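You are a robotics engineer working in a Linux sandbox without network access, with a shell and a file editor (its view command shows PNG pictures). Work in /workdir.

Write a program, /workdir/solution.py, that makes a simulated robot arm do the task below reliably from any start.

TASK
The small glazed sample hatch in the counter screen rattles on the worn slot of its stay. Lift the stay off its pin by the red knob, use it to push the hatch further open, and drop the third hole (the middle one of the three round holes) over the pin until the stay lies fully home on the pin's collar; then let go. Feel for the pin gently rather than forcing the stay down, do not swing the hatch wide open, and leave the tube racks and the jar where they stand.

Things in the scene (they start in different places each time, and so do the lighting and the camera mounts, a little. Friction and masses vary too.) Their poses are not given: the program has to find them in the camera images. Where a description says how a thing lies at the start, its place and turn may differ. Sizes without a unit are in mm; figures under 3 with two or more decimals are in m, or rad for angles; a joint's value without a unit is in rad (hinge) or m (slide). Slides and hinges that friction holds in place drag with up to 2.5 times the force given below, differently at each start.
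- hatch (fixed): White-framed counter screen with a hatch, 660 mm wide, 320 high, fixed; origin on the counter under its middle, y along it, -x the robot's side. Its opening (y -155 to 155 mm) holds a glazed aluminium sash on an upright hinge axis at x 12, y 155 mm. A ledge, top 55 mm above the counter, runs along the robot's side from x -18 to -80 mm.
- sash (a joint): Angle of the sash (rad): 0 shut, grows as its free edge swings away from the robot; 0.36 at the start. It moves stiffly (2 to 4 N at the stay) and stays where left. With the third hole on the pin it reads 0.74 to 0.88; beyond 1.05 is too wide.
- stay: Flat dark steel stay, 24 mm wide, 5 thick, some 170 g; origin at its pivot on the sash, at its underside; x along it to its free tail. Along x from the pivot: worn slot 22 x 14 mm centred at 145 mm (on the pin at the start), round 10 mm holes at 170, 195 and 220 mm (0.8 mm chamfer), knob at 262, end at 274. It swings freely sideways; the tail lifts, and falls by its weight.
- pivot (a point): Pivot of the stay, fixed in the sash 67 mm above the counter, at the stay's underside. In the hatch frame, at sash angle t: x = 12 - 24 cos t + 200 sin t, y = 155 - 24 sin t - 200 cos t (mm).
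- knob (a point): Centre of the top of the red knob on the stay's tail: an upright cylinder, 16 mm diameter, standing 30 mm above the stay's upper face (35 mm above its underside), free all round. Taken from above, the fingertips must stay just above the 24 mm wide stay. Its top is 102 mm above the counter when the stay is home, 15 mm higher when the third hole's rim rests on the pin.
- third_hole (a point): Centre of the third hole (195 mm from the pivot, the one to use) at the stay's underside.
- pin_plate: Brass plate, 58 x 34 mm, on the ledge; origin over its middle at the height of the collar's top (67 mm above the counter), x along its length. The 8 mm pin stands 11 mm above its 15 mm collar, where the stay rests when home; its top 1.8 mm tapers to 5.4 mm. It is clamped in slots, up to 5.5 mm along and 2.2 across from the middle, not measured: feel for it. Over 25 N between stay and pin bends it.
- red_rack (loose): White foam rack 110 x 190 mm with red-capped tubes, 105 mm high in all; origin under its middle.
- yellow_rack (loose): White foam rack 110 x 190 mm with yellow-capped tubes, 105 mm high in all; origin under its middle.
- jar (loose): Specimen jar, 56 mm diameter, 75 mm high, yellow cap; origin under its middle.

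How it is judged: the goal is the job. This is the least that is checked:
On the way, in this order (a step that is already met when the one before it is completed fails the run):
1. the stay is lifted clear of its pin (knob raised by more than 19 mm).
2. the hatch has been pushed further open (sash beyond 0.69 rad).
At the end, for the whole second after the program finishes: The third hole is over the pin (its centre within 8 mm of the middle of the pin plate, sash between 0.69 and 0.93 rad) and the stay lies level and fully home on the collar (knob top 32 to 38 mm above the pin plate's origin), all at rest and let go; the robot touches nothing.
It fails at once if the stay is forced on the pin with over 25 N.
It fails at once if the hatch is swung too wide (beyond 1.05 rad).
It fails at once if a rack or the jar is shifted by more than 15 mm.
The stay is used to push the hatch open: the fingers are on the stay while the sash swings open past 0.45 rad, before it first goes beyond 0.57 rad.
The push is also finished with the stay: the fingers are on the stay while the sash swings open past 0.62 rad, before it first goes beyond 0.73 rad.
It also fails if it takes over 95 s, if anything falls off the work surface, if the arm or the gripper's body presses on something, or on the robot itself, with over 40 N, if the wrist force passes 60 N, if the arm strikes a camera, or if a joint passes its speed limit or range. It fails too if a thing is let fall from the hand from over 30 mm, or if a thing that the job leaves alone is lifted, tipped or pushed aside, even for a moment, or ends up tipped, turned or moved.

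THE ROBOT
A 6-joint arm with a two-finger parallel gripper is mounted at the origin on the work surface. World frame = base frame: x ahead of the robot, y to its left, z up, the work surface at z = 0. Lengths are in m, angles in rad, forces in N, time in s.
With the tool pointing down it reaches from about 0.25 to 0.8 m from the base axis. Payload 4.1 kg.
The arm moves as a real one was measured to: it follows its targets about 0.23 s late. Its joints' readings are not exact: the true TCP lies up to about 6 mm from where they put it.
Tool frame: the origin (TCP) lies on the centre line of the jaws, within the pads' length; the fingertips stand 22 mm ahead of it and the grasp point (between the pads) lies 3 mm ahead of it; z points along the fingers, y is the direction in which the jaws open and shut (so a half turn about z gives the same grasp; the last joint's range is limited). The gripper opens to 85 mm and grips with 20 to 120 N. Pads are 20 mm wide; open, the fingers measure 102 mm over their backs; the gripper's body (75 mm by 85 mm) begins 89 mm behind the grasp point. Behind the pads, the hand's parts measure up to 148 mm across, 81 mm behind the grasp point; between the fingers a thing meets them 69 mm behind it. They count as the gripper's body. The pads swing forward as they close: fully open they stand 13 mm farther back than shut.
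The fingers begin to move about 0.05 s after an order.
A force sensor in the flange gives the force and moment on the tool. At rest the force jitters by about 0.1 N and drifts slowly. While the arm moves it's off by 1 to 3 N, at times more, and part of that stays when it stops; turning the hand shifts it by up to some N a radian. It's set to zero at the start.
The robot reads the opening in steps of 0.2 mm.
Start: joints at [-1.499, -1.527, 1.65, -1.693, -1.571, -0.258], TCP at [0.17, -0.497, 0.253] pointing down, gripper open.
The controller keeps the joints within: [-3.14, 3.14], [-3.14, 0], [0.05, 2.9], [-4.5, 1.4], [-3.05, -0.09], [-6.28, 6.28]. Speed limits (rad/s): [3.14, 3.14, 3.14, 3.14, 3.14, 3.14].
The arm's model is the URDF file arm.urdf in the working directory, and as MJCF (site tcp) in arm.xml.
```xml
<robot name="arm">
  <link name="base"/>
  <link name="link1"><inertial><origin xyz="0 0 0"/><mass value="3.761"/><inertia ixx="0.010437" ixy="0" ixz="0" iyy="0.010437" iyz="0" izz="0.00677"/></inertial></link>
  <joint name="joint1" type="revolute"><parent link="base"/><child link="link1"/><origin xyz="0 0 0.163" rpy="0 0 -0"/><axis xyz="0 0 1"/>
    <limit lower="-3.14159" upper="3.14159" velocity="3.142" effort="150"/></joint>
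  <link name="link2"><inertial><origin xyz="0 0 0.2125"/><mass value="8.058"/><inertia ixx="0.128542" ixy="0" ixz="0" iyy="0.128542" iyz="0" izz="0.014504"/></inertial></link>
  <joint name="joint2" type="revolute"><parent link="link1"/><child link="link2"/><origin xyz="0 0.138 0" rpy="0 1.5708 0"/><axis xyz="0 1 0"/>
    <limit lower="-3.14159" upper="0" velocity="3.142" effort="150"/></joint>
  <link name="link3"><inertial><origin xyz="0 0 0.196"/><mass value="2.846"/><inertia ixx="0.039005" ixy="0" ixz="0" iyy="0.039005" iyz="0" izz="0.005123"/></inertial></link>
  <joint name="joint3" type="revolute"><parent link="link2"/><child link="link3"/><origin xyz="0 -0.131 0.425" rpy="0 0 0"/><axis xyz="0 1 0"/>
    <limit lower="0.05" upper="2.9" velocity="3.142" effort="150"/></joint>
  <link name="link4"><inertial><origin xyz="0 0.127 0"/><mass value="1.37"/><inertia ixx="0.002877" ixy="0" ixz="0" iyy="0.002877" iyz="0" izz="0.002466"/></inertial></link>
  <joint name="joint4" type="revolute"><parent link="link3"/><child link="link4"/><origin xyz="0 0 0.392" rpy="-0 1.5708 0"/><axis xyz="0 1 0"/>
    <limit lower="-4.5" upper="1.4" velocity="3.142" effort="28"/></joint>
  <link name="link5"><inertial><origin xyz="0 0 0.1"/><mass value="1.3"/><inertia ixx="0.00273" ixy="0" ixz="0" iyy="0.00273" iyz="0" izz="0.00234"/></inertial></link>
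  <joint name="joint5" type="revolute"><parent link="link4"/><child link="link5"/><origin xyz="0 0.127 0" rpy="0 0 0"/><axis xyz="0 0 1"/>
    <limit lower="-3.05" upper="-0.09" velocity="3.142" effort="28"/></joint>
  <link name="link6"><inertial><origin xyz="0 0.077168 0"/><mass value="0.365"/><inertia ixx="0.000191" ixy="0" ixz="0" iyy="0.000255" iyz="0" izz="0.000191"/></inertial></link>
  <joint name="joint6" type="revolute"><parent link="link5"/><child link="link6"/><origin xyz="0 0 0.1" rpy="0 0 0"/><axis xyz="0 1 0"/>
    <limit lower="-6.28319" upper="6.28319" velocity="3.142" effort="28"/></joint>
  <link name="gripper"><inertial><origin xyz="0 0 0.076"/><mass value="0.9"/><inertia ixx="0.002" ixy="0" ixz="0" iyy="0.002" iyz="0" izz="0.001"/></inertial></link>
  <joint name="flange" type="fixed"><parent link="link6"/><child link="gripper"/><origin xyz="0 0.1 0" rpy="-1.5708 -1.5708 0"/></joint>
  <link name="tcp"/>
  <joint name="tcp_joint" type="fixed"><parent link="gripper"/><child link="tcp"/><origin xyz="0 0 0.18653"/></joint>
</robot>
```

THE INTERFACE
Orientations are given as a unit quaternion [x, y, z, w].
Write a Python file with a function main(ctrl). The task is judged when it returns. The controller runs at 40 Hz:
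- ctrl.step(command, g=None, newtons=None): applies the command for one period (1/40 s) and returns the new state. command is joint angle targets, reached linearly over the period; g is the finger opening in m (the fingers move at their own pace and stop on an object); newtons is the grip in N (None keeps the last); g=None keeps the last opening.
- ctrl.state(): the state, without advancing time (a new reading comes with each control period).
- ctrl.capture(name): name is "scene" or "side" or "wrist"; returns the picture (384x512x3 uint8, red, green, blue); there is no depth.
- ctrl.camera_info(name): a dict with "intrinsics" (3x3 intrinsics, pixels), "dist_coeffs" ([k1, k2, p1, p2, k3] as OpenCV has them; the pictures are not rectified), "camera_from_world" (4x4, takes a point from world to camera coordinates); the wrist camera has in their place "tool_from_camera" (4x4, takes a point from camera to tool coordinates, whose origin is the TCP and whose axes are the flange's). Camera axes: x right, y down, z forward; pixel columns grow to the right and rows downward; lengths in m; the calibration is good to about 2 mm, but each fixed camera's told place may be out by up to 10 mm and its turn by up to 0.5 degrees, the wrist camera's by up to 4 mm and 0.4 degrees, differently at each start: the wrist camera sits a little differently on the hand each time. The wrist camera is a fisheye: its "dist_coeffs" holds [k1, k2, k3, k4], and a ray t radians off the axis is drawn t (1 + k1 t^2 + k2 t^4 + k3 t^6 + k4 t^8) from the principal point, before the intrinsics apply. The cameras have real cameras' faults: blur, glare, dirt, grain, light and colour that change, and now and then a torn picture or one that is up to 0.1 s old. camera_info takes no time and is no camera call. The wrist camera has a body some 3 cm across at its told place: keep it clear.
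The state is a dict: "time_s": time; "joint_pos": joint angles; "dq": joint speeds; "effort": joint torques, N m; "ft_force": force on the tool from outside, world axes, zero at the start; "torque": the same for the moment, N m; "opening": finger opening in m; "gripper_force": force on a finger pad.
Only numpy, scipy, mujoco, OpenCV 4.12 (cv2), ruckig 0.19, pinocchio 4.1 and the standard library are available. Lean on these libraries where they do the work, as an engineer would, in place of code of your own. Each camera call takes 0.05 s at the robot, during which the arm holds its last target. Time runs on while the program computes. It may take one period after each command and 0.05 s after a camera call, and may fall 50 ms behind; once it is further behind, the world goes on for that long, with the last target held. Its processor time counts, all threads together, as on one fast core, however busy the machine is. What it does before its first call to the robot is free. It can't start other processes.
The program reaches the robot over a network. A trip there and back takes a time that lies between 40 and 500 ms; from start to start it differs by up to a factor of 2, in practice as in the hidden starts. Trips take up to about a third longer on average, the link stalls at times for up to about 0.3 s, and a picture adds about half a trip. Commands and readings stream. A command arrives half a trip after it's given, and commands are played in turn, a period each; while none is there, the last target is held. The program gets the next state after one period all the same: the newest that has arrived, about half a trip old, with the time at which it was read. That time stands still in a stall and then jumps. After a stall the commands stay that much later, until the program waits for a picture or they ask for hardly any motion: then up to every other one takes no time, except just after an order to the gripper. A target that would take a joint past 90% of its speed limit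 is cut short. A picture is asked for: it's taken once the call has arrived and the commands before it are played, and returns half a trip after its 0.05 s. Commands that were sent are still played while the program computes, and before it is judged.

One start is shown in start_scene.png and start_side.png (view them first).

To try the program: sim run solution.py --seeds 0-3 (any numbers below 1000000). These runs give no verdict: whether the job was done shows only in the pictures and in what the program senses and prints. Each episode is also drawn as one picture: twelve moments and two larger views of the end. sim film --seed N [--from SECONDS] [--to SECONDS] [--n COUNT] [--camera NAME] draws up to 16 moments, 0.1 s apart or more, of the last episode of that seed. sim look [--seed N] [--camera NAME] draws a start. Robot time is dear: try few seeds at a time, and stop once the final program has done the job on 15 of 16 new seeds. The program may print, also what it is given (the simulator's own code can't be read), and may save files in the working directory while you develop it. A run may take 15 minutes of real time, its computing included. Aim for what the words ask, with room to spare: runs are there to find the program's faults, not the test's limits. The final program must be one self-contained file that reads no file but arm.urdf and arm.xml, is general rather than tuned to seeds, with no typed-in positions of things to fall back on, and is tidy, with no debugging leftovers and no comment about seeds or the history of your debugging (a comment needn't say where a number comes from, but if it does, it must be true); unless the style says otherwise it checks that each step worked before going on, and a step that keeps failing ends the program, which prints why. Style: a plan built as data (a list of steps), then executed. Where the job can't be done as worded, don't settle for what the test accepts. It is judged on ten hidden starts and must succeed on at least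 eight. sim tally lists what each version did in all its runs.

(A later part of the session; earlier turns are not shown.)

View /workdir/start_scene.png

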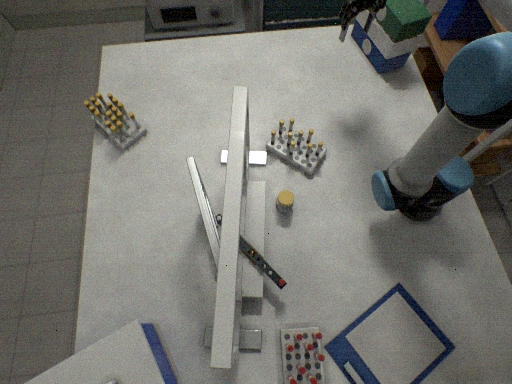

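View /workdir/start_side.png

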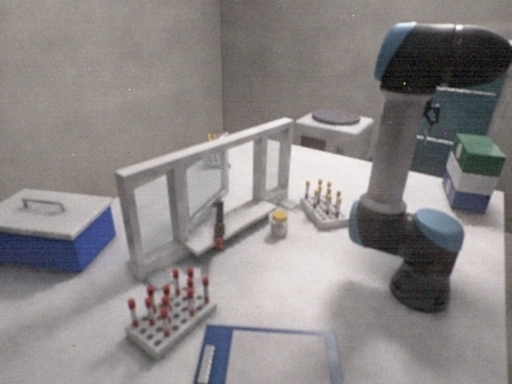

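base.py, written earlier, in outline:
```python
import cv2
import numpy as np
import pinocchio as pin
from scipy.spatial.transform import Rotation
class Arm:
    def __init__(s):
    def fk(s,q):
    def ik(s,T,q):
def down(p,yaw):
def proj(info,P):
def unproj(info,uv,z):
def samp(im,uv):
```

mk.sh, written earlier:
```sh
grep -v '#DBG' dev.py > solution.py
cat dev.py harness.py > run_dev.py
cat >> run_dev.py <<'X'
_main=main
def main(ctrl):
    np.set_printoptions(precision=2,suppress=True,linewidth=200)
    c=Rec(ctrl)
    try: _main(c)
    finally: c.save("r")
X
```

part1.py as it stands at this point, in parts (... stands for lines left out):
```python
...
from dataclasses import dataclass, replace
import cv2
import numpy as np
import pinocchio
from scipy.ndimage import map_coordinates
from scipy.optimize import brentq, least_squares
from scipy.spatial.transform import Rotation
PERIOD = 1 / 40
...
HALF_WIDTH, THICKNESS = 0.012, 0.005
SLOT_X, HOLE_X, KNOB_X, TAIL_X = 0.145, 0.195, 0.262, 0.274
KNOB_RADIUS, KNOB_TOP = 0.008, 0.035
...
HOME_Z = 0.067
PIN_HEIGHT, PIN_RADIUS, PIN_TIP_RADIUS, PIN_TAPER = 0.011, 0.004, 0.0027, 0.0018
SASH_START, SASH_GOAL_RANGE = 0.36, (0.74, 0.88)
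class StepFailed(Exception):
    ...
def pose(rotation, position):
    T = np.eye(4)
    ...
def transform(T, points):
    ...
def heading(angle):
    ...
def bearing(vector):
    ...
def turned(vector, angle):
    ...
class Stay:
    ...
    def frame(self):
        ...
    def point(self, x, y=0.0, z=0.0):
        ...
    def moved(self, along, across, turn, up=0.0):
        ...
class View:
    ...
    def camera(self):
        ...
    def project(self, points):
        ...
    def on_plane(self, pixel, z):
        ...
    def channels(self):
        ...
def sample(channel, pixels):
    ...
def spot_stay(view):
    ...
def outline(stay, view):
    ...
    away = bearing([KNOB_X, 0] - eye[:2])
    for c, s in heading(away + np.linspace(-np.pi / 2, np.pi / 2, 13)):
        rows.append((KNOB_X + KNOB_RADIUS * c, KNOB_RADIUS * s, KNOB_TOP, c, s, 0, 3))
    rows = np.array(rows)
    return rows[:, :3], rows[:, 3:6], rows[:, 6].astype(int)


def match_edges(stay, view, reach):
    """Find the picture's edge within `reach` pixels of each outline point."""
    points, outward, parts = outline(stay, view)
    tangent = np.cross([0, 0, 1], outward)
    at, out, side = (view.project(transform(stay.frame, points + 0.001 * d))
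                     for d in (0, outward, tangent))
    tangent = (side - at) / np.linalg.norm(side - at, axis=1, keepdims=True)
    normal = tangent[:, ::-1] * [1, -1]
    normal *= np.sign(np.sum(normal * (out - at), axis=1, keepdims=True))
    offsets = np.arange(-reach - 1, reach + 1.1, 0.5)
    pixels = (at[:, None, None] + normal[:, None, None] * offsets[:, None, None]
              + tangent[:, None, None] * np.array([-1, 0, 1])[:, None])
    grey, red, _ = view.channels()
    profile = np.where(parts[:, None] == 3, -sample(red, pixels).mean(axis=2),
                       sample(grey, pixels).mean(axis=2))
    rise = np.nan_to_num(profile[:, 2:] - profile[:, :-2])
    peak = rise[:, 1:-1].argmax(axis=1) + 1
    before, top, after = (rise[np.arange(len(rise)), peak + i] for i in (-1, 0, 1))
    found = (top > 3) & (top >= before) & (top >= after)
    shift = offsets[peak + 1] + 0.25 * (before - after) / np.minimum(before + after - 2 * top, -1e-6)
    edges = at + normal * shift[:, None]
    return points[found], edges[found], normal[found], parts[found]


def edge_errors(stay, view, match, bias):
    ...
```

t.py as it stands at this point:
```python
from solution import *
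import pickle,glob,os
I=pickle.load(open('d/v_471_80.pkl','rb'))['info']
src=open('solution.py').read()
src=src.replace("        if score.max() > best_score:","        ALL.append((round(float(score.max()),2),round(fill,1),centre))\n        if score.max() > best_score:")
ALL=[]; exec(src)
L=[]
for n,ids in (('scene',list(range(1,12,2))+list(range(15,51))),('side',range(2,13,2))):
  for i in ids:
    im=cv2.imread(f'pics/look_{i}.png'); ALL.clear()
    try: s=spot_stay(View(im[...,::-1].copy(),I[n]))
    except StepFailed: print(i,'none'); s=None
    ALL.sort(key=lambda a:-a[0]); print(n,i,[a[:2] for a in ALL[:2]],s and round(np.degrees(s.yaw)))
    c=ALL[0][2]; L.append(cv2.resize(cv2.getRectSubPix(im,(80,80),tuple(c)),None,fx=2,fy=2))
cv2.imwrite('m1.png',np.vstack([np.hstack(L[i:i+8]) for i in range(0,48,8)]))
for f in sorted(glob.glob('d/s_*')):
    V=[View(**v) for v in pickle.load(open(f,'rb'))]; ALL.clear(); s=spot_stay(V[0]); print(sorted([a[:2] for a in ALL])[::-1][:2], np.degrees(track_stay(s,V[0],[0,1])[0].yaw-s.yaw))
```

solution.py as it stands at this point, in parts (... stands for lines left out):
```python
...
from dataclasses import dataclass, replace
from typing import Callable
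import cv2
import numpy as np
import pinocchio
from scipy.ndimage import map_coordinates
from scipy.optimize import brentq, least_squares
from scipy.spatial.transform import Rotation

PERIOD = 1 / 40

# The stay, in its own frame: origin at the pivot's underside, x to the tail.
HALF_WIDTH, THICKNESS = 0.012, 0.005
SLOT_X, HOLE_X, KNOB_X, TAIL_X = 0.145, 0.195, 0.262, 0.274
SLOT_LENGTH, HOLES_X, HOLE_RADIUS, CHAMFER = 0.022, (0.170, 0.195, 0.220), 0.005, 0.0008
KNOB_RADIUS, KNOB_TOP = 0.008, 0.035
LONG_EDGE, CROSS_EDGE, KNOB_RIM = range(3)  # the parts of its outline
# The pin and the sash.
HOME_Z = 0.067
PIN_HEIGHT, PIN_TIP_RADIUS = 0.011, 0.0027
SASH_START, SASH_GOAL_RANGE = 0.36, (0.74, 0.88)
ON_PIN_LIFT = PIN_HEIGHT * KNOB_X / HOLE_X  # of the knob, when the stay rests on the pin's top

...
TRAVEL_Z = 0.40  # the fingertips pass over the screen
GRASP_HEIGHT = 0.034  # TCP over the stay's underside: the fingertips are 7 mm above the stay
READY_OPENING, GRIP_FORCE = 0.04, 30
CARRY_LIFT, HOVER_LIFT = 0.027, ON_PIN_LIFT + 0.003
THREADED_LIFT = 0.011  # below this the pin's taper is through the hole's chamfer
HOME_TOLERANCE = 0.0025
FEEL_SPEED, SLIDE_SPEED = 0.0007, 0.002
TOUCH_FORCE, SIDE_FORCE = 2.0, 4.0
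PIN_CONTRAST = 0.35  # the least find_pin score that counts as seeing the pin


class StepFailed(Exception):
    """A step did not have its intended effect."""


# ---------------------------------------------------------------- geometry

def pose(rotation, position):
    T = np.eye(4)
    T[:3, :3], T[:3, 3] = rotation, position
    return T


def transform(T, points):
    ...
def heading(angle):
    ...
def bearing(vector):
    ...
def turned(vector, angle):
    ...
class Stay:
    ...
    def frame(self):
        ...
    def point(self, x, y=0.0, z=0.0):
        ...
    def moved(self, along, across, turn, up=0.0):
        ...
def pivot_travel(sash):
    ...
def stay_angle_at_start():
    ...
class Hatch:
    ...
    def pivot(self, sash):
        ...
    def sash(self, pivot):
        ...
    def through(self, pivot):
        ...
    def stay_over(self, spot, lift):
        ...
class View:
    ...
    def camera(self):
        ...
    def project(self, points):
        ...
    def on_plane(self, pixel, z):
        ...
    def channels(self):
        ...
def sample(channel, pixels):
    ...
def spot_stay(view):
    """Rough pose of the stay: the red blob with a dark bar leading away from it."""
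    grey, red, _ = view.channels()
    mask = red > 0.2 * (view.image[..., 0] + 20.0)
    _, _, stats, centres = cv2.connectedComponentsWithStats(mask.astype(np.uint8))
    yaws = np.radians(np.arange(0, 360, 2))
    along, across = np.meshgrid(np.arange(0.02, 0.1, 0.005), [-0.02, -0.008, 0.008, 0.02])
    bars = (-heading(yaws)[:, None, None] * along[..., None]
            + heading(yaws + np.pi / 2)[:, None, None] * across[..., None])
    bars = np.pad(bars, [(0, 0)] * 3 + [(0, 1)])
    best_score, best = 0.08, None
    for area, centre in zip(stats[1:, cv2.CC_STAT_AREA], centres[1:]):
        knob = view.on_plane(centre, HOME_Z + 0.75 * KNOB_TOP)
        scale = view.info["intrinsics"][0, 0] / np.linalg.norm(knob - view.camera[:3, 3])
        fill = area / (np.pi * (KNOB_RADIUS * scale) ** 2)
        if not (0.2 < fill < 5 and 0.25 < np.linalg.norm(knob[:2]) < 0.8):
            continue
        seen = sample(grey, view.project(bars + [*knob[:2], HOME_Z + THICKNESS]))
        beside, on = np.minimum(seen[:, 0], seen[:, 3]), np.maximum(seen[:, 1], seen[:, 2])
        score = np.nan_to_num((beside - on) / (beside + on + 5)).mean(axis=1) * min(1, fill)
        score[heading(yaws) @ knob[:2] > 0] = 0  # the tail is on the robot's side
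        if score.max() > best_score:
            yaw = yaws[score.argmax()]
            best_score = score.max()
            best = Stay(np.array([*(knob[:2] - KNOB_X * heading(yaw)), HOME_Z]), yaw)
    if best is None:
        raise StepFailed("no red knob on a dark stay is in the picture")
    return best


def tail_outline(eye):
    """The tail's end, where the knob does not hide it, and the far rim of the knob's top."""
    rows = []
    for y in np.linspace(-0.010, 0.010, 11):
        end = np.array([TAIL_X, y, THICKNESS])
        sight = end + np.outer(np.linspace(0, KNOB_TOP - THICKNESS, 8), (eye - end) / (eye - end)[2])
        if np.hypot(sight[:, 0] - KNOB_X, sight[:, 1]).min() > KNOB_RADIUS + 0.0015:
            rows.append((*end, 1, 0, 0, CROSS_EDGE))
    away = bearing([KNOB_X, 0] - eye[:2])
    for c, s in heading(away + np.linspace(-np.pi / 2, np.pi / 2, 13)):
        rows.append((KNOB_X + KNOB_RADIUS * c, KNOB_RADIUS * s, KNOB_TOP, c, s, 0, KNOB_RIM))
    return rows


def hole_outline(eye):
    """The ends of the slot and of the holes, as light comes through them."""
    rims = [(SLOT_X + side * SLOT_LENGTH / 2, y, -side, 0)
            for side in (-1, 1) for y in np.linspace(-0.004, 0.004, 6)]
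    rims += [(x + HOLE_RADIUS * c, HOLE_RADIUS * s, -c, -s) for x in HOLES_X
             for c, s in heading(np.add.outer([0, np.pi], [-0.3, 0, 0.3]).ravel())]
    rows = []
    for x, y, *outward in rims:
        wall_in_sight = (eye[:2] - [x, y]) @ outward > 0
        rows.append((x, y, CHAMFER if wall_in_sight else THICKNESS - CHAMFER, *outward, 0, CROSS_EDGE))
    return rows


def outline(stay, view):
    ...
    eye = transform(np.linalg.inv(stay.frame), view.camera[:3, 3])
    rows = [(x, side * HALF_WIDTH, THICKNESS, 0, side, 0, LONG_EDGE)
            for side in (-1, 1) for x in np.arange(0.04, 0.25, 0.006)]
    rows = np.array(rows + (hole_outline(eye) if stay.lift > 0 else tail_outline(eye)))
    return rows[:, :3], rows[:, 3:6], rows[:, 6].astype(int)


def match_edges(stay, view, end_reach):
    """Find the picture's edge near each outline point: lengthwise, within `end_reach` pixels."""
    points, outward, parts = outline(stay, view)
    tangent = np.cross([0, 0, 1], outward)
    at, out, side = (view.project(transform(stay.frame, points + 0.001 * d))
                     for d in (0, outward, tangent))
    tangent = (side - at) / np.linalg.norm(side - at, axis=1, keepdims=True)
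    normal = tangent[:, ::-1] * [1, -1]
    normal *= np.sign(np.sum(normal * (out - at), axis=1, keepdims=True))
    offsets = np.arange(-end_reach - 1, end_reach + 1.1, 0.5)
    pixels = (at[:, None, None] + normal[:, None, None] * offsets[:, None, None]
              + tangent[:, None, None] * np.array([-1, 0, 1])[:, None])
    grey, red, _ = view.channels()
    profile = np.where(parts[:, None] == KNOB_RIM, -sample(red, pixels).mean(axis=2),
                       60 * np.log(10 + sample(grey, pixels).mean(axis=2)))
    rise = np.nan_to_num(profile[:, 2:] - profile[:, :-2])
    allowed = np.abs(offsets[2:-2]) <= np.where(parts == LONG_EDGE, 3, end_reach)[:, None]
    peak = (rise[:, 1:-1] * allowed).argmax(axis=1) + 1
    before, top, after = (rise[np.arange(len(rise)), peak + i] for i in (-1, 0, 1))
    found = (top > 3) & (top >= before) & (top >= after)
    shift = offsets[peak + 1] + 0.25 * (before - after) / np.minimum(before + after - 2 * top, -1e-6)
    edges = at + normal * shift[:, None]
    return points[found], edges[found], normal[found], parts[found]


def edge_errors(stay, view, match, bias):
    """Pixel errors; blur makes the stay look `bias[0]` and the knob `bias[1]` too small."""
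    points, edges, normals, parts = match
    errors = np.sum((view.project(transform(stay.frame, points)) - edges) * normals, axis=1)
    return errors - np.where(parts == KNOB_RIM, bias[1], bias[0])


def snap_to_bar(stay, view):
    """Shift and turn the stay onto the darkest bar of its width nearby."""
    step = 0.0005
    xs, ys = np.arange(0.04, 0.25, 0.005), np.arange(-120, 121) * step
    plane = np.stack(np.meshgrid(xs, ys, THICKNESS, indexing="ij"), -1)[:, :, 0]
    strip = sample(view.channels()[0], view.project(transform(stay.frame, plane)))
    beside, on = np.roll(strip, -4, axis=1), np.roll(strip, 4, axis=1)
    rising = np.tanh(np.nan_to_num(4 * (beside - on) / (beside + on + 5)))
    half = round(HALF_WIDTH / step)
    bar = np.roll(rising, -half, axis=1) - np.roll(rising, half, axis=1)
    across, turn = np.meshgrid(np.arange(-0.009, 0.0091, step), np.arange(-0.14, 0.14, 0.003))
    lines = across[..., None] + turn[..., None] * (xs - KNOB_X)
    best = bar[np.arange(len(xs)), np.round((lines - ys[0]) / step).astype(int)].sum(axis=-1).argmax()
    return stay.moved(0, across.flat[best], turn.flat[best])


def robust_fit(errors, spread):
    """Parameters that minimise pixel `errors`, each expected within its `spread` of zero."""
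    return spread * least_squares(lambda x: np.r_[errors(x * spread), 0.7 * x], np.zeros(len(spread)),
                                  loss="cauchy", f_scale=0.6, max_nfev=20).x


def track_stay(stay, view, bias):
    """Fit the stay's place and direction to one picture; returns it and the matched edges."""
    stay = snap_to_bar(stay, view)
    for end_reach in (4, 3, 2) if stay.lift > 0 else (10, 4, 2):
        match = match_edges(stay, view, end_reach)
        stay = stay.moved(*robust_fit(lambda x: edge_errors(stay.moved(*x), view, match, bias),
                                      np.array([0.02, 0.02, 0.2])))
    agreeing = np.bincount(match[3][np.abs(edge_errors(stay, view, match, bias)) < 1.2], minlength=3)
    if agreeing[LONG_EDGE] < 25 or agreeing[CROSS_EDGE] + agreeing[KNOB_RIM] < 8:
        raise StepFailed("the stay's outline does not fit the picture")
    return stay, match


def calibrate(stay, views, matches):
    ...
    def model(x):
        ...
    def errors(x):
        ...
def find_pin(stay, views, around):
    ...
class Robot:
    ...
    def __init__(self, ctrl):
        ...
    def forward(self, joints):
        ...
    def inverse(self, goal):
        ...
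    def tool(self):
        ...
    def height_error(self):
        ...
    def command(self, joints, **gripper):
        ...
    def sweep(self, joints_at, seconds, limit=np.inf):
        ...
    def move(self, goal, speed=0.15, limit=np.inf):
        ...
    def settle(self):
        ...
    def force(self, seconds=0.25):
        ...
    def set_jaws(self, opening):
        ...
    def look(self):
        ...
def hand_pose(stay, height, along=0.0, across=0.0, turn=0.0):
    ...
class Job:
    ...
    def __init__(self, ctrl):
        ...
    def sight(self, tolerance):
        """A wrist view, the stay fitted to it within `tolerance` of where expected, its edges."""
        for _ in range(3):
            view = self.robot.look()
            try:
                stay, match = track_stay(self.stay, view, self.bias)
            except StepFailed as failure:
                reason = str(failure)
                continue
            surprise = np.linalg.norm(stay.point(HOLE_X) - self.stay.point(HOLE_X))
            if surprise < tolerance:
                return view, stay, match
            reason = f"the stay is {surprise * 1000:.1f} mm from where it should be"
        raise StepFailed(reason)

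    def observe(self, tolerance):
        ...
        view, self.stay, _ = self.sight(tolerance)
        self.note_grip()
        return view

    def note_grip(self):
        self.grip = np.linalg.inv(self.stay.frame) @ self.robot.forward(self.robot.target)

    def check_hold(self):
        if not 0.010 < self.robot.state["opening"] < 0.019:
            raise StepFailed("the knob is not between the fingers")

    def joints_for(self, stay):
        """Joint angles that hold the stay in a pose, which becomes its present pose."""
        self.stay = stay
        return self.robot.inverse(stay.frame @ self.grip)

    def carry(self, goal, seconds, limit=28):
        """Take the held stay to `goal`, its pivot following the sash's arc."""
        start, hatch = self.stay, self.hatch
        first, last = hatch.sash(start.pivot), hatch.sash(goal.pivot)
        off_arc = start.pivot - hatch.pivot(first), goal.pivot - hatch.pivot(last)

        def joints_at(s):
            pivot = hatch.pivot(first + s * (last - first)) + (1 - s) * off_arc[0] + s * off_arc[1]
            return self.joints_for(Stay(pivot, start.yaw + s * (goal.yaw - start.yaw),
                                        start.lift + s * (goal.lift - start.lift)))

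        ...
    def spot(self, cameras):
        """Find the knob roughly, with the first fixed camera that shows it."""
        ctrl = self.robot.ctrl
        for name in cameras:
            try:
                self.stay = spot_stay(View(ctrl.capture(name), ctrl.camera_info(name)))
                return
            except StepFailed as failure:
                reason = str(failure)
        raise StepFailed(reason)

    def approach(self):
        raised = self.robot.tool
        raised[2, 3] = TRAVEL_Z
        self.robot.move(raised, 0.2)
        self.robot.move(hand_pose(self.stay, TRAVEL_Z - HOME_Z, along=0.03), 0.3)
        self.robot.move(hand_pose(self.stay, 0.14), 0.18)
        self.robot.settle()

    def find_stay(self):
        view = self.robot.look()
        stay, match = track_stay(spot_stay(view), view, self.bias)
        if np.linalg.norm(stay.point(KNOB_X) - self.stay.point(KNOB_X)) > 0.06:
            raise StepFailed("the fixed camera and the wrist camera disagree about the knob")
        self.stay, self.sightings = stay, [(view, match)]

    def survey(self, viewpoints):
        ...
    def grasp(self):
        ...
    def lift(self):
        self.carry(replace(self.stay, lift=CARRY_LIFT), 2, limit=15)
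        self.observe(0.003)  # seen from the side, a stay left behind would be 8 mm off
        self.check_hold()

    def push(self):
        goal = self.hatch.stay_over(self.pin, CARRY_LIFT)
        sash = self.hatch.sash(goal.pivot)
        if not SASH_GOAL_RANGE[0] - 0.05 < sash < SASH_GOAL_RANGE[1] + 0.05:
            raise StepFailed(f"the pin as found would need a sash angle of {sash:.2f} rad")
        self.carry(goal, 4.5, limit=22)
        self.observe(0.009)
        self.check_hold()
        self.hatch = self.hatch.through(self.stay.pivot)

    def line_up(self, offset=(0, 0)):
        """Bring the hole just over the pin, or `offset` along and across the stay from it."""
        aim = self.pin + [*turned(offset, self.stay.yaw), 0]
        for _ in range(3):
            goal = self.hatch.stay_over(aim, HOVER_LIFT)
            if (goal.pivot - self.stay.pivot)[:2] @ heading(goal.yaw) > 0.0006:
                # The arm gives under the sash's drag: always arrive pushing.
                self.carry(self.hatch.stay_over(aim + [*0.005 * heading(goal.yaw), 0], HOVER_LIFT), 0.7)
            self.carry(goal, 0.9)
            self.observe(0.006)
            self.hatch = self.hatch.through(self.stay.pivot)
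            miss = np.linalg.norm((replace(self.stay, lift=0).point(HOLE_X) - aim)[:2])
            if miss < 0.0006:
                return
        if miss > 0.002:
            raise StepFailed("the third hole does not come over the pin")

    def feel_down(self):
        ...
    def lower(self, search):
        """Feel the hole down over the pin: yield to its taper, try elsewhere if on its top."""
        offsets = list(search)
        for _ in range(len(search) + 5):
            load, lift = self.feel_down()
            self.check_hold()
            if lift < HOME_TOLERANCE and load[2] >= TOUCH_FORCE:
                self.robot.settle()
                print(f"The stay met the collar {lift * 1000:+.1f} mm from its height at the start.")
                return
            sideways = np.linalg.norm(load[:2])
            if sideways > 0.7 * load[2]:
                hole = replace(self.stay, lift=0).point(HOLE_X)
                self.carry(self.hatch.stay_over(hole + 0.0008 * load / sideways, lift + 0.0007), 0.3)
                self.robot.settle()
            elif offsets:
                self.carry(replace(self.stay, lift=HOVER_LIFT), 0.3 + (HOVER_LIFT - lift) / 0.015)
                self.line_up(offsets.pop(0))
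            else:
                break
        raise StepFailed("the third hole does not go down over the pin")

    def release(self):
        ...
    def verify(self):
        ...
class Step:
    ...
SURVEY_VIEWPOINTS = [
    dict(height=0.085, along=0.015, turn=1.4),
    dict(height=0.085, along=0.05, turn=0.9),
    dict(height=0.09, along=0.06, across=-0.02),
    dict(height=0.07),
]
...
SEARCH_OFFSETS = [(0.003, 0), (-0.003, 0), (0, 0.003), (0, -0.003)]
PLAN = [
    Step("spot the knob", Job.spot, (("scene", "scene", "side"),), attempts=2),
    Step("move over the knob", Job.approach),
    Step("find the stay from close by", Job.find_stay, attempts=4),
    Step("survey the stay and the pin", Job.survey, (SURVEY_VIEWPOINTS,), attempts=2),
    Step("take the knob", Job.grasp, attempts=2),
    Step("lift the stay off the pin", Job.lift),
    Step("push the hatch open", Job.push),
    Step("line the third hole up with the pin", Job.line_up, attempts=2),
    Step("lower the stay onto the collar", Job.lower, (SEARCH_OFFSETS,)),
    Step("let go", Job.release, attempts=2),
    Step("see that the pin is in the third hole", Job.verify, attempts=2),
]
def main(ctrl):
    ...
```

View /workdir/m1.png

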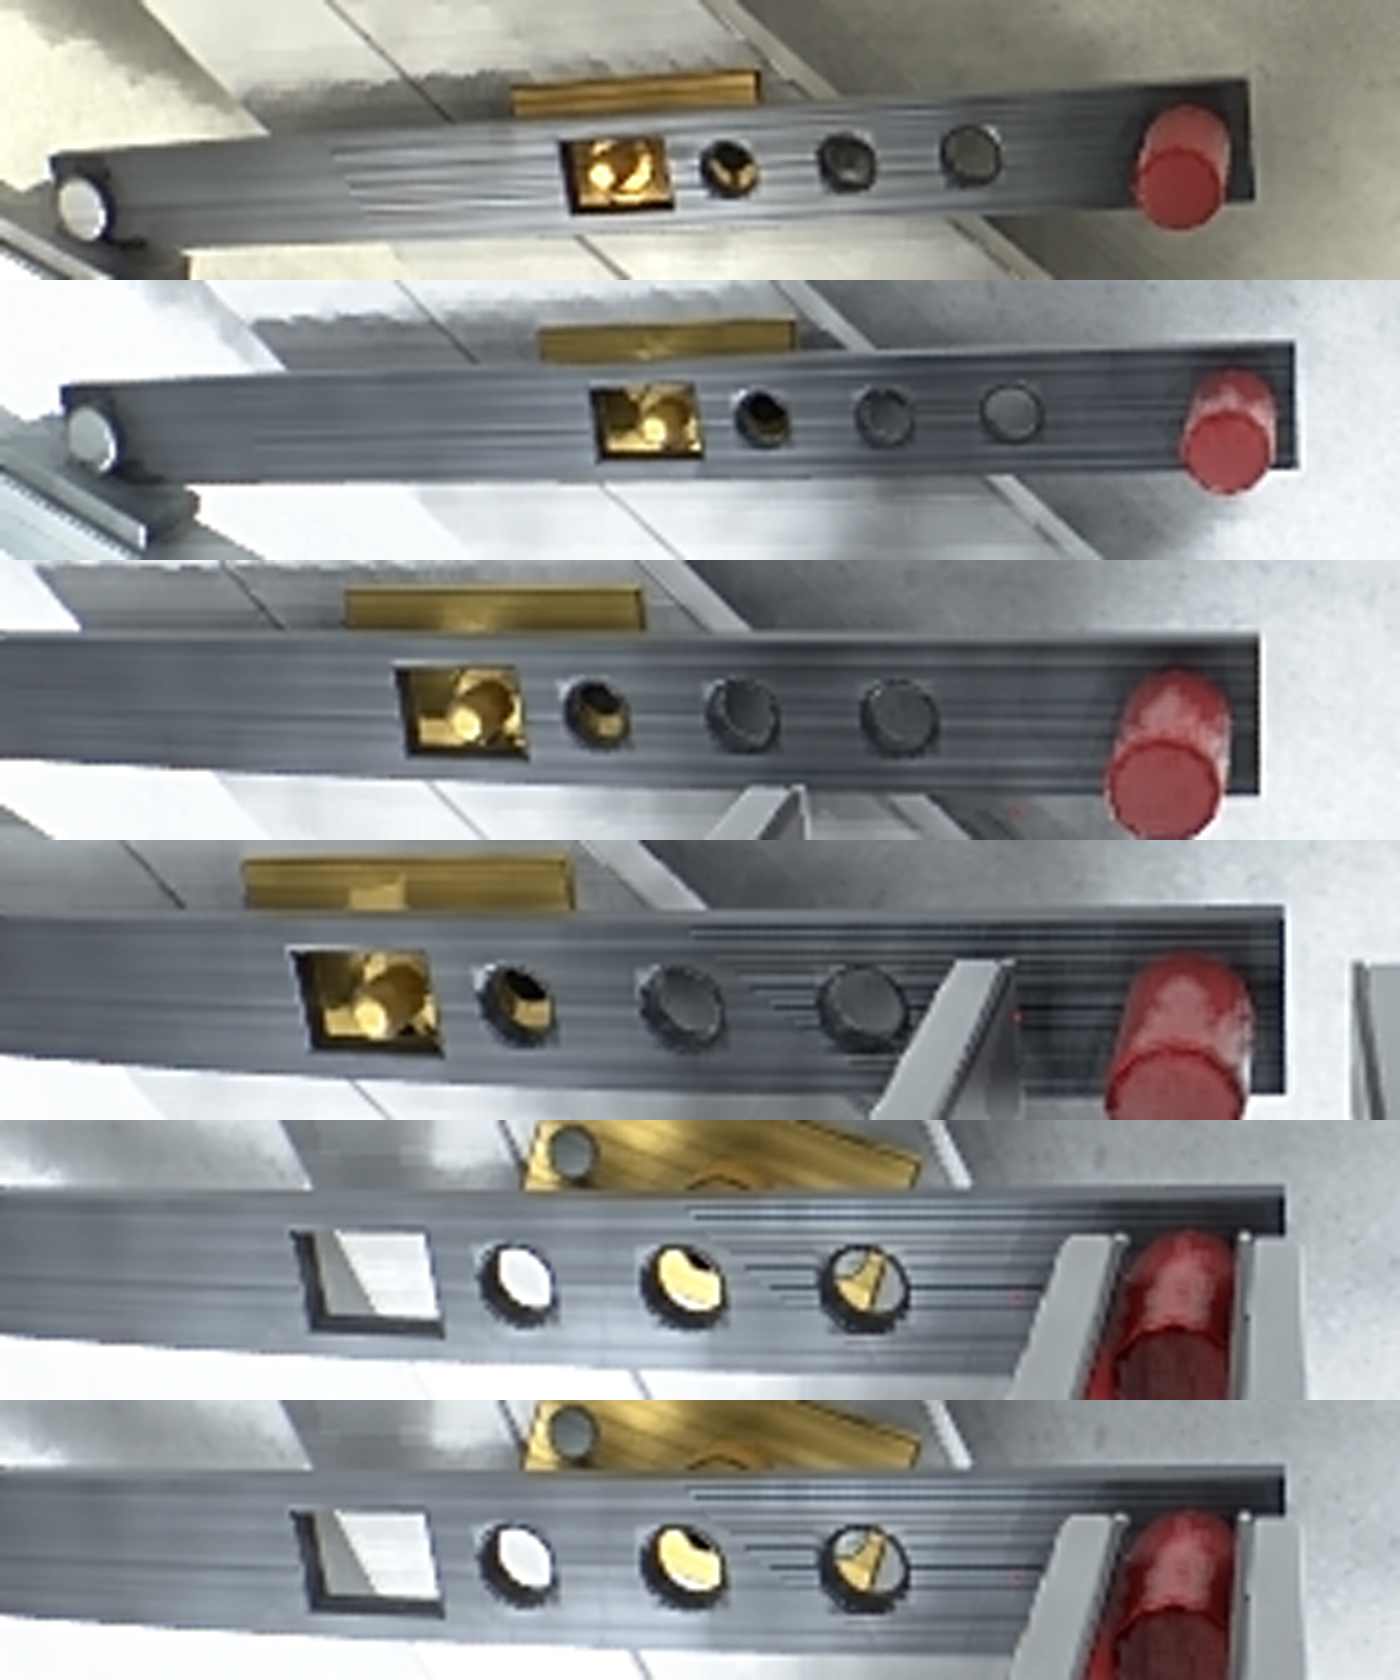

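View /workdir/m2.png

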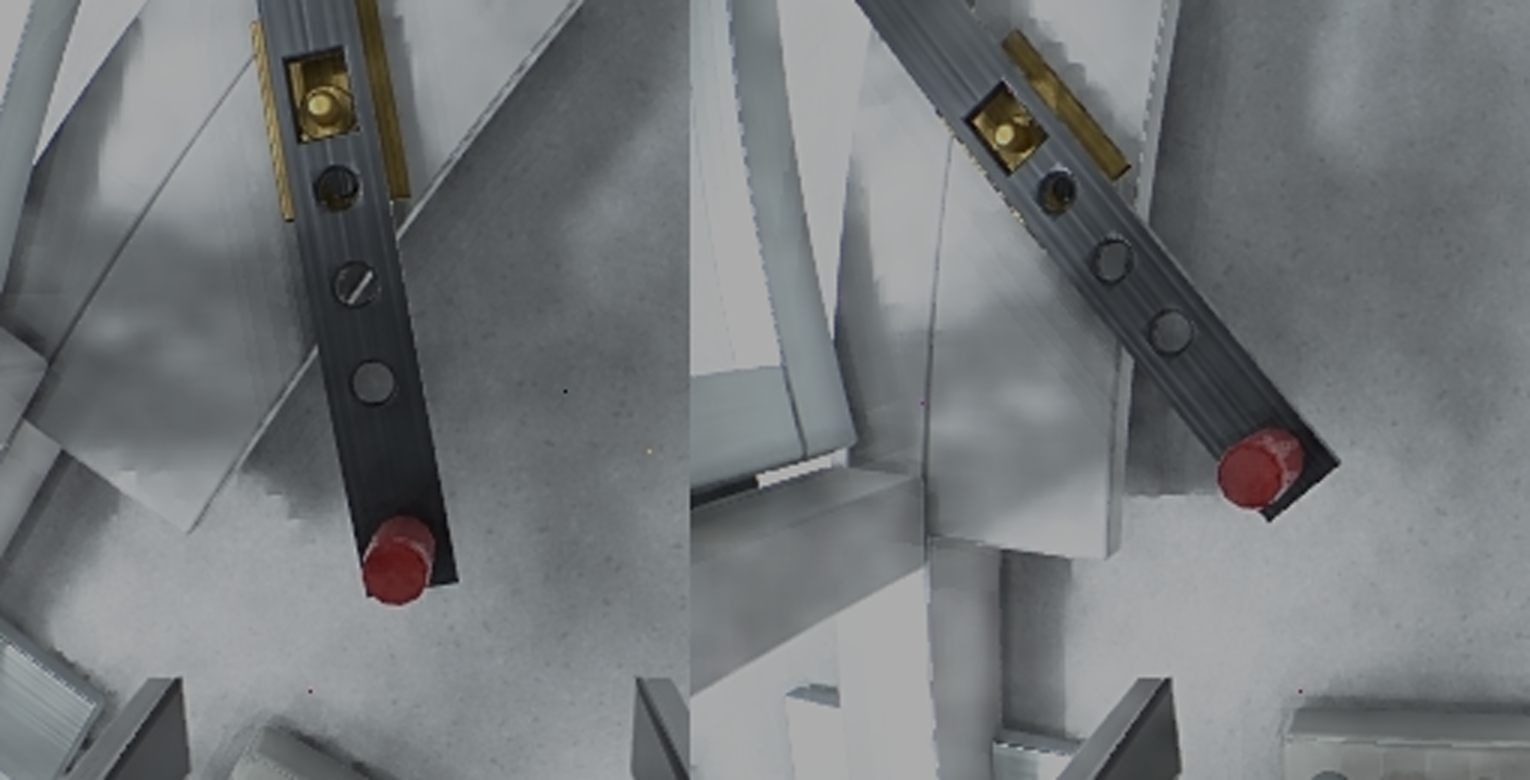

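```bash
cd /workdir; python3 - <<'E'
s=open('dev.py').read()
def rep(a,b):
    global s
    assert a in s,a
    s=s.replace(a,b)
rep("SLOT_LENGTH, HOLES_X, HOLE_RADIUS, CHAMFER = 0.022, (0.170, 0.195, 0.220), 0.005, 0.0008","SLOT_LENGTH, SLOT_WIDTH = 0.022, 0.014\nHOLES_X, HOLE_RADIUS, CHAMFER = (0.170, 0.195, 0.220), 0.005, 0.0008")
rep("LONG_EDGE, CROSS_EDGE, KNOB_RIM = range(3)","LONG_EDGE, SHORT_EDGE, KNOB_RIM = range(3)"); s=s.replace("CROSS_EDGE","SHORT_EDGE")
a=s.index('    """The ends of the slot'); b=s.index('    rows = []\n    for x, y, *outward')
s=s[:a]+'''    """The rims of the slot and of the holes, as light comes through them."""
    rims = []
    for side in (-1, 1):
        for t in np.linspace(-0.25, 0.25, 5):
            rims += [(SLOT_X + side * SLOT_LENGTH / 2, t * SLOT_WIDTH, -side, 0),
                     (SLOT_X + t * SLOT_LENGTH, side * SLOT_WIDTH / 2, 0, -side)]
        for x in HOLES_X:
            facing = bearing(side * (eye[:2] - [x, 0]))
            rims += [(x + HOLE_RADIUS * c, HOLE_RADIUS * s, -c, -s)
                     for c, s in heading(facing + np.linspace(-0.9, 0.9, 5))]
'''+s[b:]
rep('''def match_edges(stay, view, end_reach):
    """Find the picture's edge near each outline point: lengthwise, within `end_reach` pixels."""''','''def match_edges(stay, view, reach):
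    """Find the picture's edge within `reach` pixels of each outline point."""''')
rep("np.arange(-end_reach - 1, end_reach + 1.1, 0.5)","np.arange(-reach - 1, reach + 1.1, 0.5)")
rep('''    allowed = np.abs(offsets[2:-2]) <= np.where(parts == LONG_EDGE, 3, end_reach)[:, None]
    peak = (rise[:, 1:-1] * allowed).argmax(axis=1) + 1
''','''    peak = rise[:, 1:-1].argmax(axis=1) + 1
''')
a=s.index('def snap_to_bar'); b=s.index('def robust_fit')
s=s[:a]+'''def snap_to_knob(stay, view):
    """Shift the stay so that its knob's top covers the red disc nearby."""
    _, red, _ = view.channels()
    eye = transform(np.linalg.inv(stay.frame), view.camera[:3, 3])
    away = bearing([KNOB_X, 0] - eye[:2])
    inside = (KNOB_RADIUS - 0.0015) * heading(away + np.linspace(-2.6, 2.6, 11))
    beyond = (KNOB_RADIUS + 0.0015) * heading(away + np.linspace(-1.5, 1.5, 9))
    shifts = np.stack(np.meshgrid(*2 * [np.arange(-0.03, 0.0301, 0.001)]), -1).reshape(-1, 2)

    def redness(offsets):
        points = np.pad(shifts[:, None] + offsets, [(0, 0), (0, 0), (0, 1)]) + [KNOB_X, 0, KNOB_TOP]
        return np.nan_to_num(sample(red, view.project(transform(stay.frame, points)))).clip(0).mean(axis=1)

    return stay.moved(*shifts[(redness(inside) - redness(beyond)).argmax()], 0)


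def snap_to_bar(stay, view, max_turn):
    """Turn the stay about its knob onto the clearest pair of edges.

    The steel is mostly darker than what is beside it, but not where it glints.
    """
    step = 0.0005
    xs, ys = np.arange(0.02, 0.26, 0.003), np.arange(-120, 121) * step
    plane = np.stack(np.meshgrid(xs, ys, THICKNESS, indexing="ij"), -1)[:, :, 0]
    pixels = view.project(transform(stay.frame, plane))
    grey, _, brass = (sample(channel, pixels) for channel in view.channels())
    rise, tint = (np.nan_to_num((np.roll(strip, -2, axis=1) - np.roll(strip, 2, axis=1)) / (grey + 10))
                  for strip in (grey, brass))
    bar = sum(np.roll(np.tanh(5 * (np.abs(rise) + 0.5 * side * rise + np.abs(tint))),
                      -side * round(HALF_WIDTH / step), axis=1) for side in (-1, 1))
    across, turn = np.meshgrid(np.arange(-0.002, 0.0021, step), np.arange(-max_turn, max_turn, 0.002))
    lines = across[..., None] + turn[..., None] * (xs - KNOB_X)
    best = bar[np.arange(len(xs)), np.round((lines - ys[0]) / step).astype(int)].sum(axis=-1).argmax()
    return stay.moved(0, across.flat[best], turn.flat[best])


'''+s[b:]
rep("def track_stay(stay, view, bias):","def track_stay(stay, view, bias, max_turn=0.06):")
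rep('''    stay = snap_to_bar(stay, view)
    for end_reach in (4, 3, 2) if stay.lift > 0 else (10, 4, 2):
        match = match_edges(stay, view, end_reach)
''','''    if stay.lift <= 0:
        stay = snap_to_knob(stay, view)
    stay = snap_to_bar(stay, view, max_turn)
    for reach in (3, 2, 2):
        match = match_edges(stay, view, reach)
''')
rep("agreeing[LONG_EDGE] < 25 or","agreeing[LONG_EDGE] < 18 or")
rep('''        stay, match = track_stay(spot_stay(view), view, self.bias)
        if np.linalg.norm(stay.point(KNOB_X) - self.stay.point(KNOB_X)) > 0.06:
            raise StepFailed("the fixed camera and the wrist camera disagree about the knob")
        self.stay, self.sightings = stay, [(view, match)]
''','''        self.stay, match = track_stay(self.stay, view, self.bias, max_turn=0.17)
        self.sightings = [(view, match)]
''')
rep('''        score = np.nan_to_num((beside - on) / (beside + on + 5)).mean(axis=1) * min(1, fill)
''','''        darkness = np.nan_to_num((beside - on) / (beside + on + 5)).mean(axis=1)
        one_sided = darkness - np.roll(darkness, len(yaws) // 2).clip(0)
        score = one_sided * min(1, fill)
''')
rep('''    def check_hold(self):
        if not 0.010 < self.robot.state["opening"] < 0.019:
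            raise StepFailed("the knob is not between the fingers")
''','''    def check_hold(self):
        if not 0.010 < self.robot.state["opening"] < 0.019:
            raise StepFailed("the knob is not between the fingers")

    def follow(self, tolerance):
        """Check the hold and refine the held stay's pose; says whether a picture served."""
        self.robot.settle()
        self.check_hold()
        try:
            self.observe(tolerance)
        except StepFailed as failure:
            print(f"Going by the hand's position, since {failure}.")
            return False
        return True
''')
rep('''        self.observe(0.003)  # seen from the side, a stay left behind would be 8 mm off
        self.check_hold()
''','''        self.follow(0.002)
''')
rep('''        self.observe(0.009)
        self.check_hold()
        self.hatch = self.hatch.through(self.stay.pivot)
''','''        if self.follow(0.004):
            self.hatch = self.hatch.through(self.stay.pivot)
''')
rep('''            self.observe(0.006)
            self.hatch = self.hatch.through(self.stay.pivot)
''','''            if self.follow(0.003):
                self.hatch = self.hatch.through(self.stay.pivot)
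''')
rep('''        self.robot.settle()
        self.check_hold()
        try:
            self.observe(tolerance)
        except StepFailed as failure:
            print(f"Going by the hand's position, since {failure}.")
            return False
        return True
''','''        try:
            self.observe(tolerance)
            seen = True
        except BadPicture as failure:
            print(f"Going by the hand's position, since {failure}.")
            seen = False
        self.check_hold()
        return seen
''')
rep('''    """A step did not have its intended effect."""
''','''    """A step did not have its intended effect."""


class BadPicture(StepFailed):
    """A picture did not show the stay as expected."""
''')
rep('''raise StepFailed("the stay's outline does not fit''','''raise BadPicture("the stay's outline does not fit''')
rep('''            except StepFailed as failure:
                reason = str(failure)
                continue''','''            except BadPicture as failure:
                reason = str(failure)
                continue''')
rep('''from where it should be"
        raise StepFailed(reason)''','''from where it should be"
        raise BadPicture(reason)''')
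rep('''            except StepFailed:
                missed''','''            except BadPicture:
                missed''')
open('dev.py','w').write(s)
E
sh mk.sh; cat > t4.py <<'E'
from dev import *
import dev,pickle,glob,io,contextlib,time
from base import Arm
A=Arm(); np.set_printoptions(precision=2,suppress=True,linewidth=200)
def tr(*a,**k):
    with contextlib.redirect_stdout(io.StringIO()) as o:
        try: r=track_stay(*a,**k)
        except StepFailed: r=None
    return r,o.getvalue().strip()[4:]+('' if r else ' FAIL')
for f in sorted(glob.glob('d/r_*')+glob.glob('d/old/r_*')):
  r=pickle.load(open(f,'rb')); I=r['info']['wrist']; print(f)
  V=[View(im,I,A.fk(r['log'][i][1]['joint_pos']),I['tool_from_camera']) for n,i,im in r['im'][1:]]
  O=[r['log'][i][1]['opening'] for n,i,im in r['im'][1:]]
  B=[0,1]; sp=spot_stay(View(r['im'][0][2],r['info']['scene'])); t=time.time(); (s0,m),o=tr(sp,V[0],B,0.17)
  print('  first',o,round(time.time()-t,2),(s0.point(KNOB_X)-sp.point(KNOB_X))*1000,np.degrees(s0.yaw-sp.yaw).round(1))
  n=sum(x>0.08 for x in O); R=[tr(s0,v,B) for v in V[:n]]
  print('  ',[(o,x and round(float(np.degrees(x[0].yaw-s0.yaw)),1)) for x,o in R])
  if n==len(V): print(find_pin(s0,V[:1],SLOT_X)); continue
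  with contextlib.redirect_stdout(io.StringIO()): s,W,b=calibrate(s0,*zip(*[(v,x[1]) for v,(x,o) in zip(V,R) if x]))
  p,c=find_pin(s,W,SLOT_X); V=[replace(v,mount=W[0].mount) for v in V]
  (s1,_),o=tr(s,V[n],b); P=s1.point(*p); print('   pin',p*1000,c.round(2),'pre',o,(s1.point(HOLE_X)-s.point(HOLE_X))*1000); s=s1
  G=np.linalg.inv(s.frame)@hand_pose(s,GRASP_HEIGHT)
  for v,op in list(zip(V,O))[n+1:n+4]:
    F=v.tool@np.linalg.inv(G); h=Stay(F[:3,3],bearing(F[:2,0]),F[2,0]*KNOB_X)
    x,o=tr(h,v,b); print('   held',o,x and ((np.linalg.inv(x[0].frame)@v.tool)[:3,3]*1000,np.degrees(x[0].yaw-h.yaw).round(1).item()))
E
python3 t4.py; sed -i 's/for f in sorted(glob.glob(.d\/s_\*.)):/for f in []:/' t.py; python3 t.py | sed 's/np.float64//g' | awk '{printf "%s | ", $0; if (NR%3==0) print ""}'
```

```text
d/old/r_102_1362.pkl
  first [69 11 13] 0.03 [-7.79 -1.22  0.  ] 1.1
   [('[69 11 13]', 0.0), ('[31  2 13]', 0.2), ('[52 11 13]', 0.0), ('[53 11 13]', 0.0), ('[66 11 13]', 0.0)]
   pin [147.    0.5  11. ] 0.69 pre [55 11 13] [0.16 0.04 0.  ]
   held [55 40  0] (array([261.57,  -0.14,  34.04]), 0.0)
   held [56 45  0] (array([261.27,  -0.16,  34.08]), 0.0)
   held [56 40  0] (array([261.17,  -0.08,  34.06]), 0.0)
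d/old/r_121_1508.pkl
  first [63 11 13] 0.03 [-4.46 -9.06  0.  ] 2.9
   [('[63 11 13]', 0.0), ('[43  2 13]', 0.2), ('[48 11 13]', 0.1), ('[47 11 13]', 0.1), ('[63 11 13]', 0.0)]
   pin [148.25   0.5   11.  ] 0.92 pre [47 11 13] [0.21 0.08 0.  ]
   held [36 42  0] (array([261.95,   0.3 ,  34.  ]), -0.0)
   held [46 44  0] (array([261.71,   0.26,  34.03]), 0.2)
   held [47 39  0] (array([261.74,   0.07,  34.02]), 0.2)
d/old/r_122_1488.pkl
  first [70 11 13] 0.03 [0.06 6.63 0.  ] 1.9
   [('[70 11 13]', 0.0), ('[33  2 13]', 0.3), ('[50 11 13]', 0.1), ('[53 11 13]', 0.2), ('[67 11 13]', 0.1)]
   pin [140.25  -1.5   11.  ] 0.91 pre [41 11 13] [0.32 0.19 0.  ]
   held [41 42  0] (array([262.63,   0.33,  33.93]), -0.1)
   held [45 46  0] (array([262.37,   0.51,  33.96]), 0.3)
   held [40 38  0] (array([262.58,   0.71,  33.96]), 0.2)
d/old/r_141_1416.pkl
  first [70 11 13] 0.03 [0.06 6.63 0.  ] 1.9
   [('[70 11 13]', 0.0), ('[33  2 13]', 0.3), ('[50 11 13]', 0.1), ('[53 11 13]', 0.2), ('[67 11 13]', 0.1)]
   pin [140.25  -1.5   11.  ] 0.91 pre [41 11 13] [0.32 0.19 0.  ]
   held [41 42  0] (array([262.63,   0.33,  33.93]), -0.1)
   held [46 45  0] (array([262.39,   0.52,  33.96]), 0.3)
   held [41 36  0] (array([262.63,   0.59,  33.95]), 0.2)
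d/old/r_158_1542.pkl
  first [70 11 13] 0.03 [-6.95 -1.62  0.  ] -0.7
   [('[70 11 13]', -0.0), ('[28  3 13]', 0.3), ('[51 11 13]', 0.1), ('[53 11 13]', 0.1), ('[65 11 13]', -0.0)]
   pin [148.25   1.    11.  ] 0.9 pre [46 11 13] [-0.04  0.28  0.  ]
   held [46 39  0] (array([261.98,   0.22,  34.  ]), -0.1)
   held [46 47  0] (array([261.88,   0.28,  34.01]), -1.0)
   held [42 46  0] (array([261.91,   0.27,  34.01]), -0.9)
d/old/r_219_1398.pkl
  first [65 11 13] 0.03 [-2.93 -6.86  0.  ] 3.2
   [('[65 11 13]', 0.0), ('[35  2 13]', 0.2), ('[51 11 13]', 0.2), ('[52 11 13]', 0.1), ('[55 11 13]', 0.1)]
   pin [149.   2.  11.] 0.85 pre [39 11 13] [0.26 0.01 0.  ]
   held [44 48  0] (array([262.55,   0.15,  33.94]), -0.0)
   held [46 50  0] (array([262.41,   0.29,  33.96]), 0.1)
   held [51 48  0] (array([262.38,   0.3 ,  33.97]), 0.0)
d/old/r_269_1565.pkl
  first [68 11 13] 0.03 [-6.04 -9.32  0.  ] -0.7
   [('[68 11 13]', 0.0), ('[34  2 13]', 0.1), ('[46 11 13]', 0.0), ('[51 11 13]', 0.1), ('[53 11 13]', -0.0)]
   pin [149.25   2.    11.  ] 0.92 pre [44 11 13] [ 0.16 -0.02  0.  ]
   held [36 46  0] (array([261.98,   0.51,  34.  ]), -0.0)
   held [36 50  0] (array([261.91,   0.66,  34.01]), 0.1)
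   held [38 46  0] (array([261.98,   0.68,  34.  ]), 0.1)
d/old/r_363_1450.pkl
  first [70 11 13] 0.03 [-13.79  -6.12   0.  ] 1.5
   [('[70 11 13]', -0.0), ('[37  3 13]', 0.2), ('[53 11 13]', 0.1), ('[53 11 13]', 0.1), ('[65 11 13]', -0.0)]
   pin [144.75   0.75  11.  ] 0.82 pre [51 11 13] [0.12 0.06 0.  ]
   held [51 49  0] (array([262.09,   0.02,  33.99]), 0.0)
   held [49 48  0] (array([261.89,   0.12,  34.01]), -0.1)
   held [49 49  0] (array([261.91,   0.13,  34.01]), -0.0)
d/old/r_366_1431.pkl
  first [70 11 13] 0.03 [-3.97 -8.95  0.  ] 1.0
   [('[70 11 13]', 0.0), ('[34  2 13]', 0.3), ('[54 11 13]', 0.1), ('[53 11 13]', 0.1), ('[67 11 13]', 0.1)]
   pin [147.5    1.75  11.  ] 0.77 pre [48 11 13] [0.37 0.02 0.  ]
   held [48 43  0] (array([262.28,   0.16,  33.97]), -0.1)
   held [51 50  0] (array([262.14,   0.49,  33.99]), -0.1)
   held [51 48  0] (array([262.14,   0.55,  33.99]), -0.1)
d/old/r_368_1362.pkl
  first [70 11 13] 0.03 [-3.97 -8.95  0.  ] 1.0
   [('[70 11 13]', 0.0), ('[34  2 13]', 0.3), ('[54 11 13]', 0.1), ('[53 11 13]', 0.1), ('[67 11 13]', 0.1)]
   pin [147.5    1.75  11.  ] 0.77 pre [48 11 13] [0.37 0.02 0.  ]
   held [48 43  0] (array([262.28,   0.16,  33.97]), -0.1)
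   held [53 48  0] (array([262.11,   0.46,  33.99]), -0.9)
   held [53 47  0] (array([262.18,   0.47,  33.99]), -0.9)
d/old/r_416_1441.pkl
  first [65 11 13] 0.03 [-3.38 -1.81  0.  ] 3.0
   [('[65 11 13]', -0.0), ('[28  2 13]', 0.2), ('[29  2 13]', 0.2), ('[45 11 13]', 0.1), ('[50 11 13]', 0.0), ('[64 11 13]', -0.0)]
   pin [142.5    0.25  11.  ] 0.82 pre [53 11 13] [0.06 0.32 0.  ]
   held [51 46  0] (array([262.41,   0.11,  33.96]), -0.1)
   held [48 47  0] (array([262.26,   0.29,  33.97]), -0.4)
   held [48 49  0] (array([262.28,   0.29,  33.98]), -0.4)
d/old/r_54_1382.pkl
  first [67 11 13] 0.03 [ 0.59 -2.26  0.  ] 0.2
   [('[67 11 13]', -0.0), ('[43  3 13]', 0.1), ('[47 11 13]', 0.1), ('[48 11 13]', 0.1), ('[53 11 13]', 0.1)]
   pin [147.75  -1.    11.  ] 0.93 pre [40 11 13] [0.18 0.09 0.  ]
   held [47 42  0] (array([262.09,   0.29,  33.99]), -0.1)
   held [52 42  0] (array([261.66,   0.36,  34.04]), -0.4)
   held [51 43  0] (array([261.76,   0.35,  34.02]), -0.4)
d/r_101_1381.pkl
  first [37 11 13] 0.03 [5.28 1.69 0.  ] 3.2
   [('[37 11 13]', 0.0), ('[37 11 13]', -0.0), ('[37 11 13]', 0.0), ('[37 11 13]', -0.0)]
(array([0.15, 0.  , 0.01]), np.float64(0.8915859460830688))
d/r_117_1348.pkl
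  first [59 11 13] 0.03 [-2.81  5.84  0.  ] 1.3
   [('[59 11 13]', -0.0), ('[30  2 13]', 0.2), ('[30  2 13]', 0.1), ('[30  2 13]', 0.1), ('[38 11 13]', 0.0), ('[48 11 13]', 0.2), ('[56 11 13]', 0.0)]
   pin [150.   0.  11.] 0.89 pre [47 11 13] [0.06 0.07 0.  ]
   held [56 48  0] (array([261.78,   0.04,  34.02]), -0.0)
   held [35 47  0] (array([261.69,   0.23,  34.03]), -0.2)
   held [34 47  0] (array([261.69,   0.22,  34.03]), -0.2)
scene 1 [(0.39, (1.9)), (0.05, (1.7))] 146 | scene 3 [(0.34, (1.5)), (0.02, (0.4))] 128 | scene 5 [(0.27, (2.2)), (0.02, (1.4))] 136 | 
scene 7 [(0.35, (2.1)), (0.08, (3.2))] 130 | scene 9 [(0.58, (2.4)), (0.01, (1.3))] 126 | scene 11 [(0.31, (2.4)), (0.05, (0.7))] 132 | 
scene 15 [(0.52, (2.4)), (0.05, (3.9))] 126 | scene 16 [(0.31, (2.0)), (0.05, (1.6))] 148 | scene 17 [(0.44, (2.3)), (0.08, (1.0))] 138 | 
scene 18 [(0.32, (1.8)), (0.02, (1.6))] 126 | scene 19 [(0.37, (2.1)), (0.04, (1.0))] 126 | scene 20 [(0.23, (1.3)), (0.04, (1.2))] 144 | 
scene 21 [(0.32, (2.3)), (0.01, (1.8))] 150 | scene 22 [(0.39, (2.4)), (0.03, (1.5))] 140 | scene 23 [(0.38, (2.0)), (0.02, (3.3))] 122 | 
scene 24 [(0.16, (1.6)), (0.02, (1.2))] 136 | scene 25 [(0.46, (2.4)), (0.02, (1.6))] 134 | scene 26 [(0.32, (2.4)), (0.02, (1.1))] 128 | 
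scene 27 [(0.22, (1.6)), (0.07, (0.8))] 132 | scene 28 [(0.28, (1.9)), (0.11, (1.6))] 134 | scene 29 [(0.3, (1.4)), (0.05, (1.5))] 138 | 
scene 30 [(0.37, (2.0)), (0.02, (1.5))] 138 | scene 31 [(0.32, (1.4)), (0.04, (0.9))] 128 | scene 32 [(0.37, (2.4)), (0.04, (0.4))] 122 | 
scene 33 [(0.21, (1.7)), (0.05, (0.5))] 132 | scene 34 [(0.4, (1.8)), (0.01, (0.5))] 132 | scene 35 [(0.31, (2.1)), (0.09, (1.3))] 132 | 
scene 36 [(0.38, (2.1)), (0.02, (0.3))] 132 | scene 37 [(0.23, (1.9)), (0.02, (1.6))] 132 | scene 38 [(0.23, (1.8)), (0.03, (1.1))] 140 | 
scene 39 [(0.39, (1.7)), (0.0, (1.3))] 132 | scene 40 [(0.35, (2.4)), (0.04, (2.0))] 134 | scene 41 [(0.34, (1.5)), (0.0, (1.1))] 132 | 
scene 42 [(0.48, (2.3)), (0.03, (0.6))] 138 | scene 43 [(0.27, (2.2)), (0.0, (1.1))] 146 | scene 44 [(0.36, (2.4)), (0.01, (1.2))] 136 | 
scene 45 [(0.4, (2.3)), (0.05, (1.4))] 142 | scene 46 [(0.3, (1.7)), (0.02, (1.1))] 140 | scene 47 [(0.27, (2.0)), (0.04, (1.1))] 134 | 
scene 48 [(0.31, (1.3)), (0.09, (0.8))] 130 | scene 49 [(0.39, (2.1)), (0.01, (1.4))] 140 | scene 50 [(0.3, (2.4)), (0.04, (4.9))] 132 | 
side 2 [(0.15, (1.8)), (0.01, (0.8))] 144 | side 4 [(0.1, (2.3)), (0.02, (0.9))] 124 | side 6 [(0.14, (1.2))] 136 | 
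side 8 [(0.24, (2.7)), (0.18, (1.3))] 128 | side 10 [(0.22, (3.7)), (0.06, (4.5))] 130 | side 12 [(0.28, (2.8)), (0.09, (4.0))] 134 |
```

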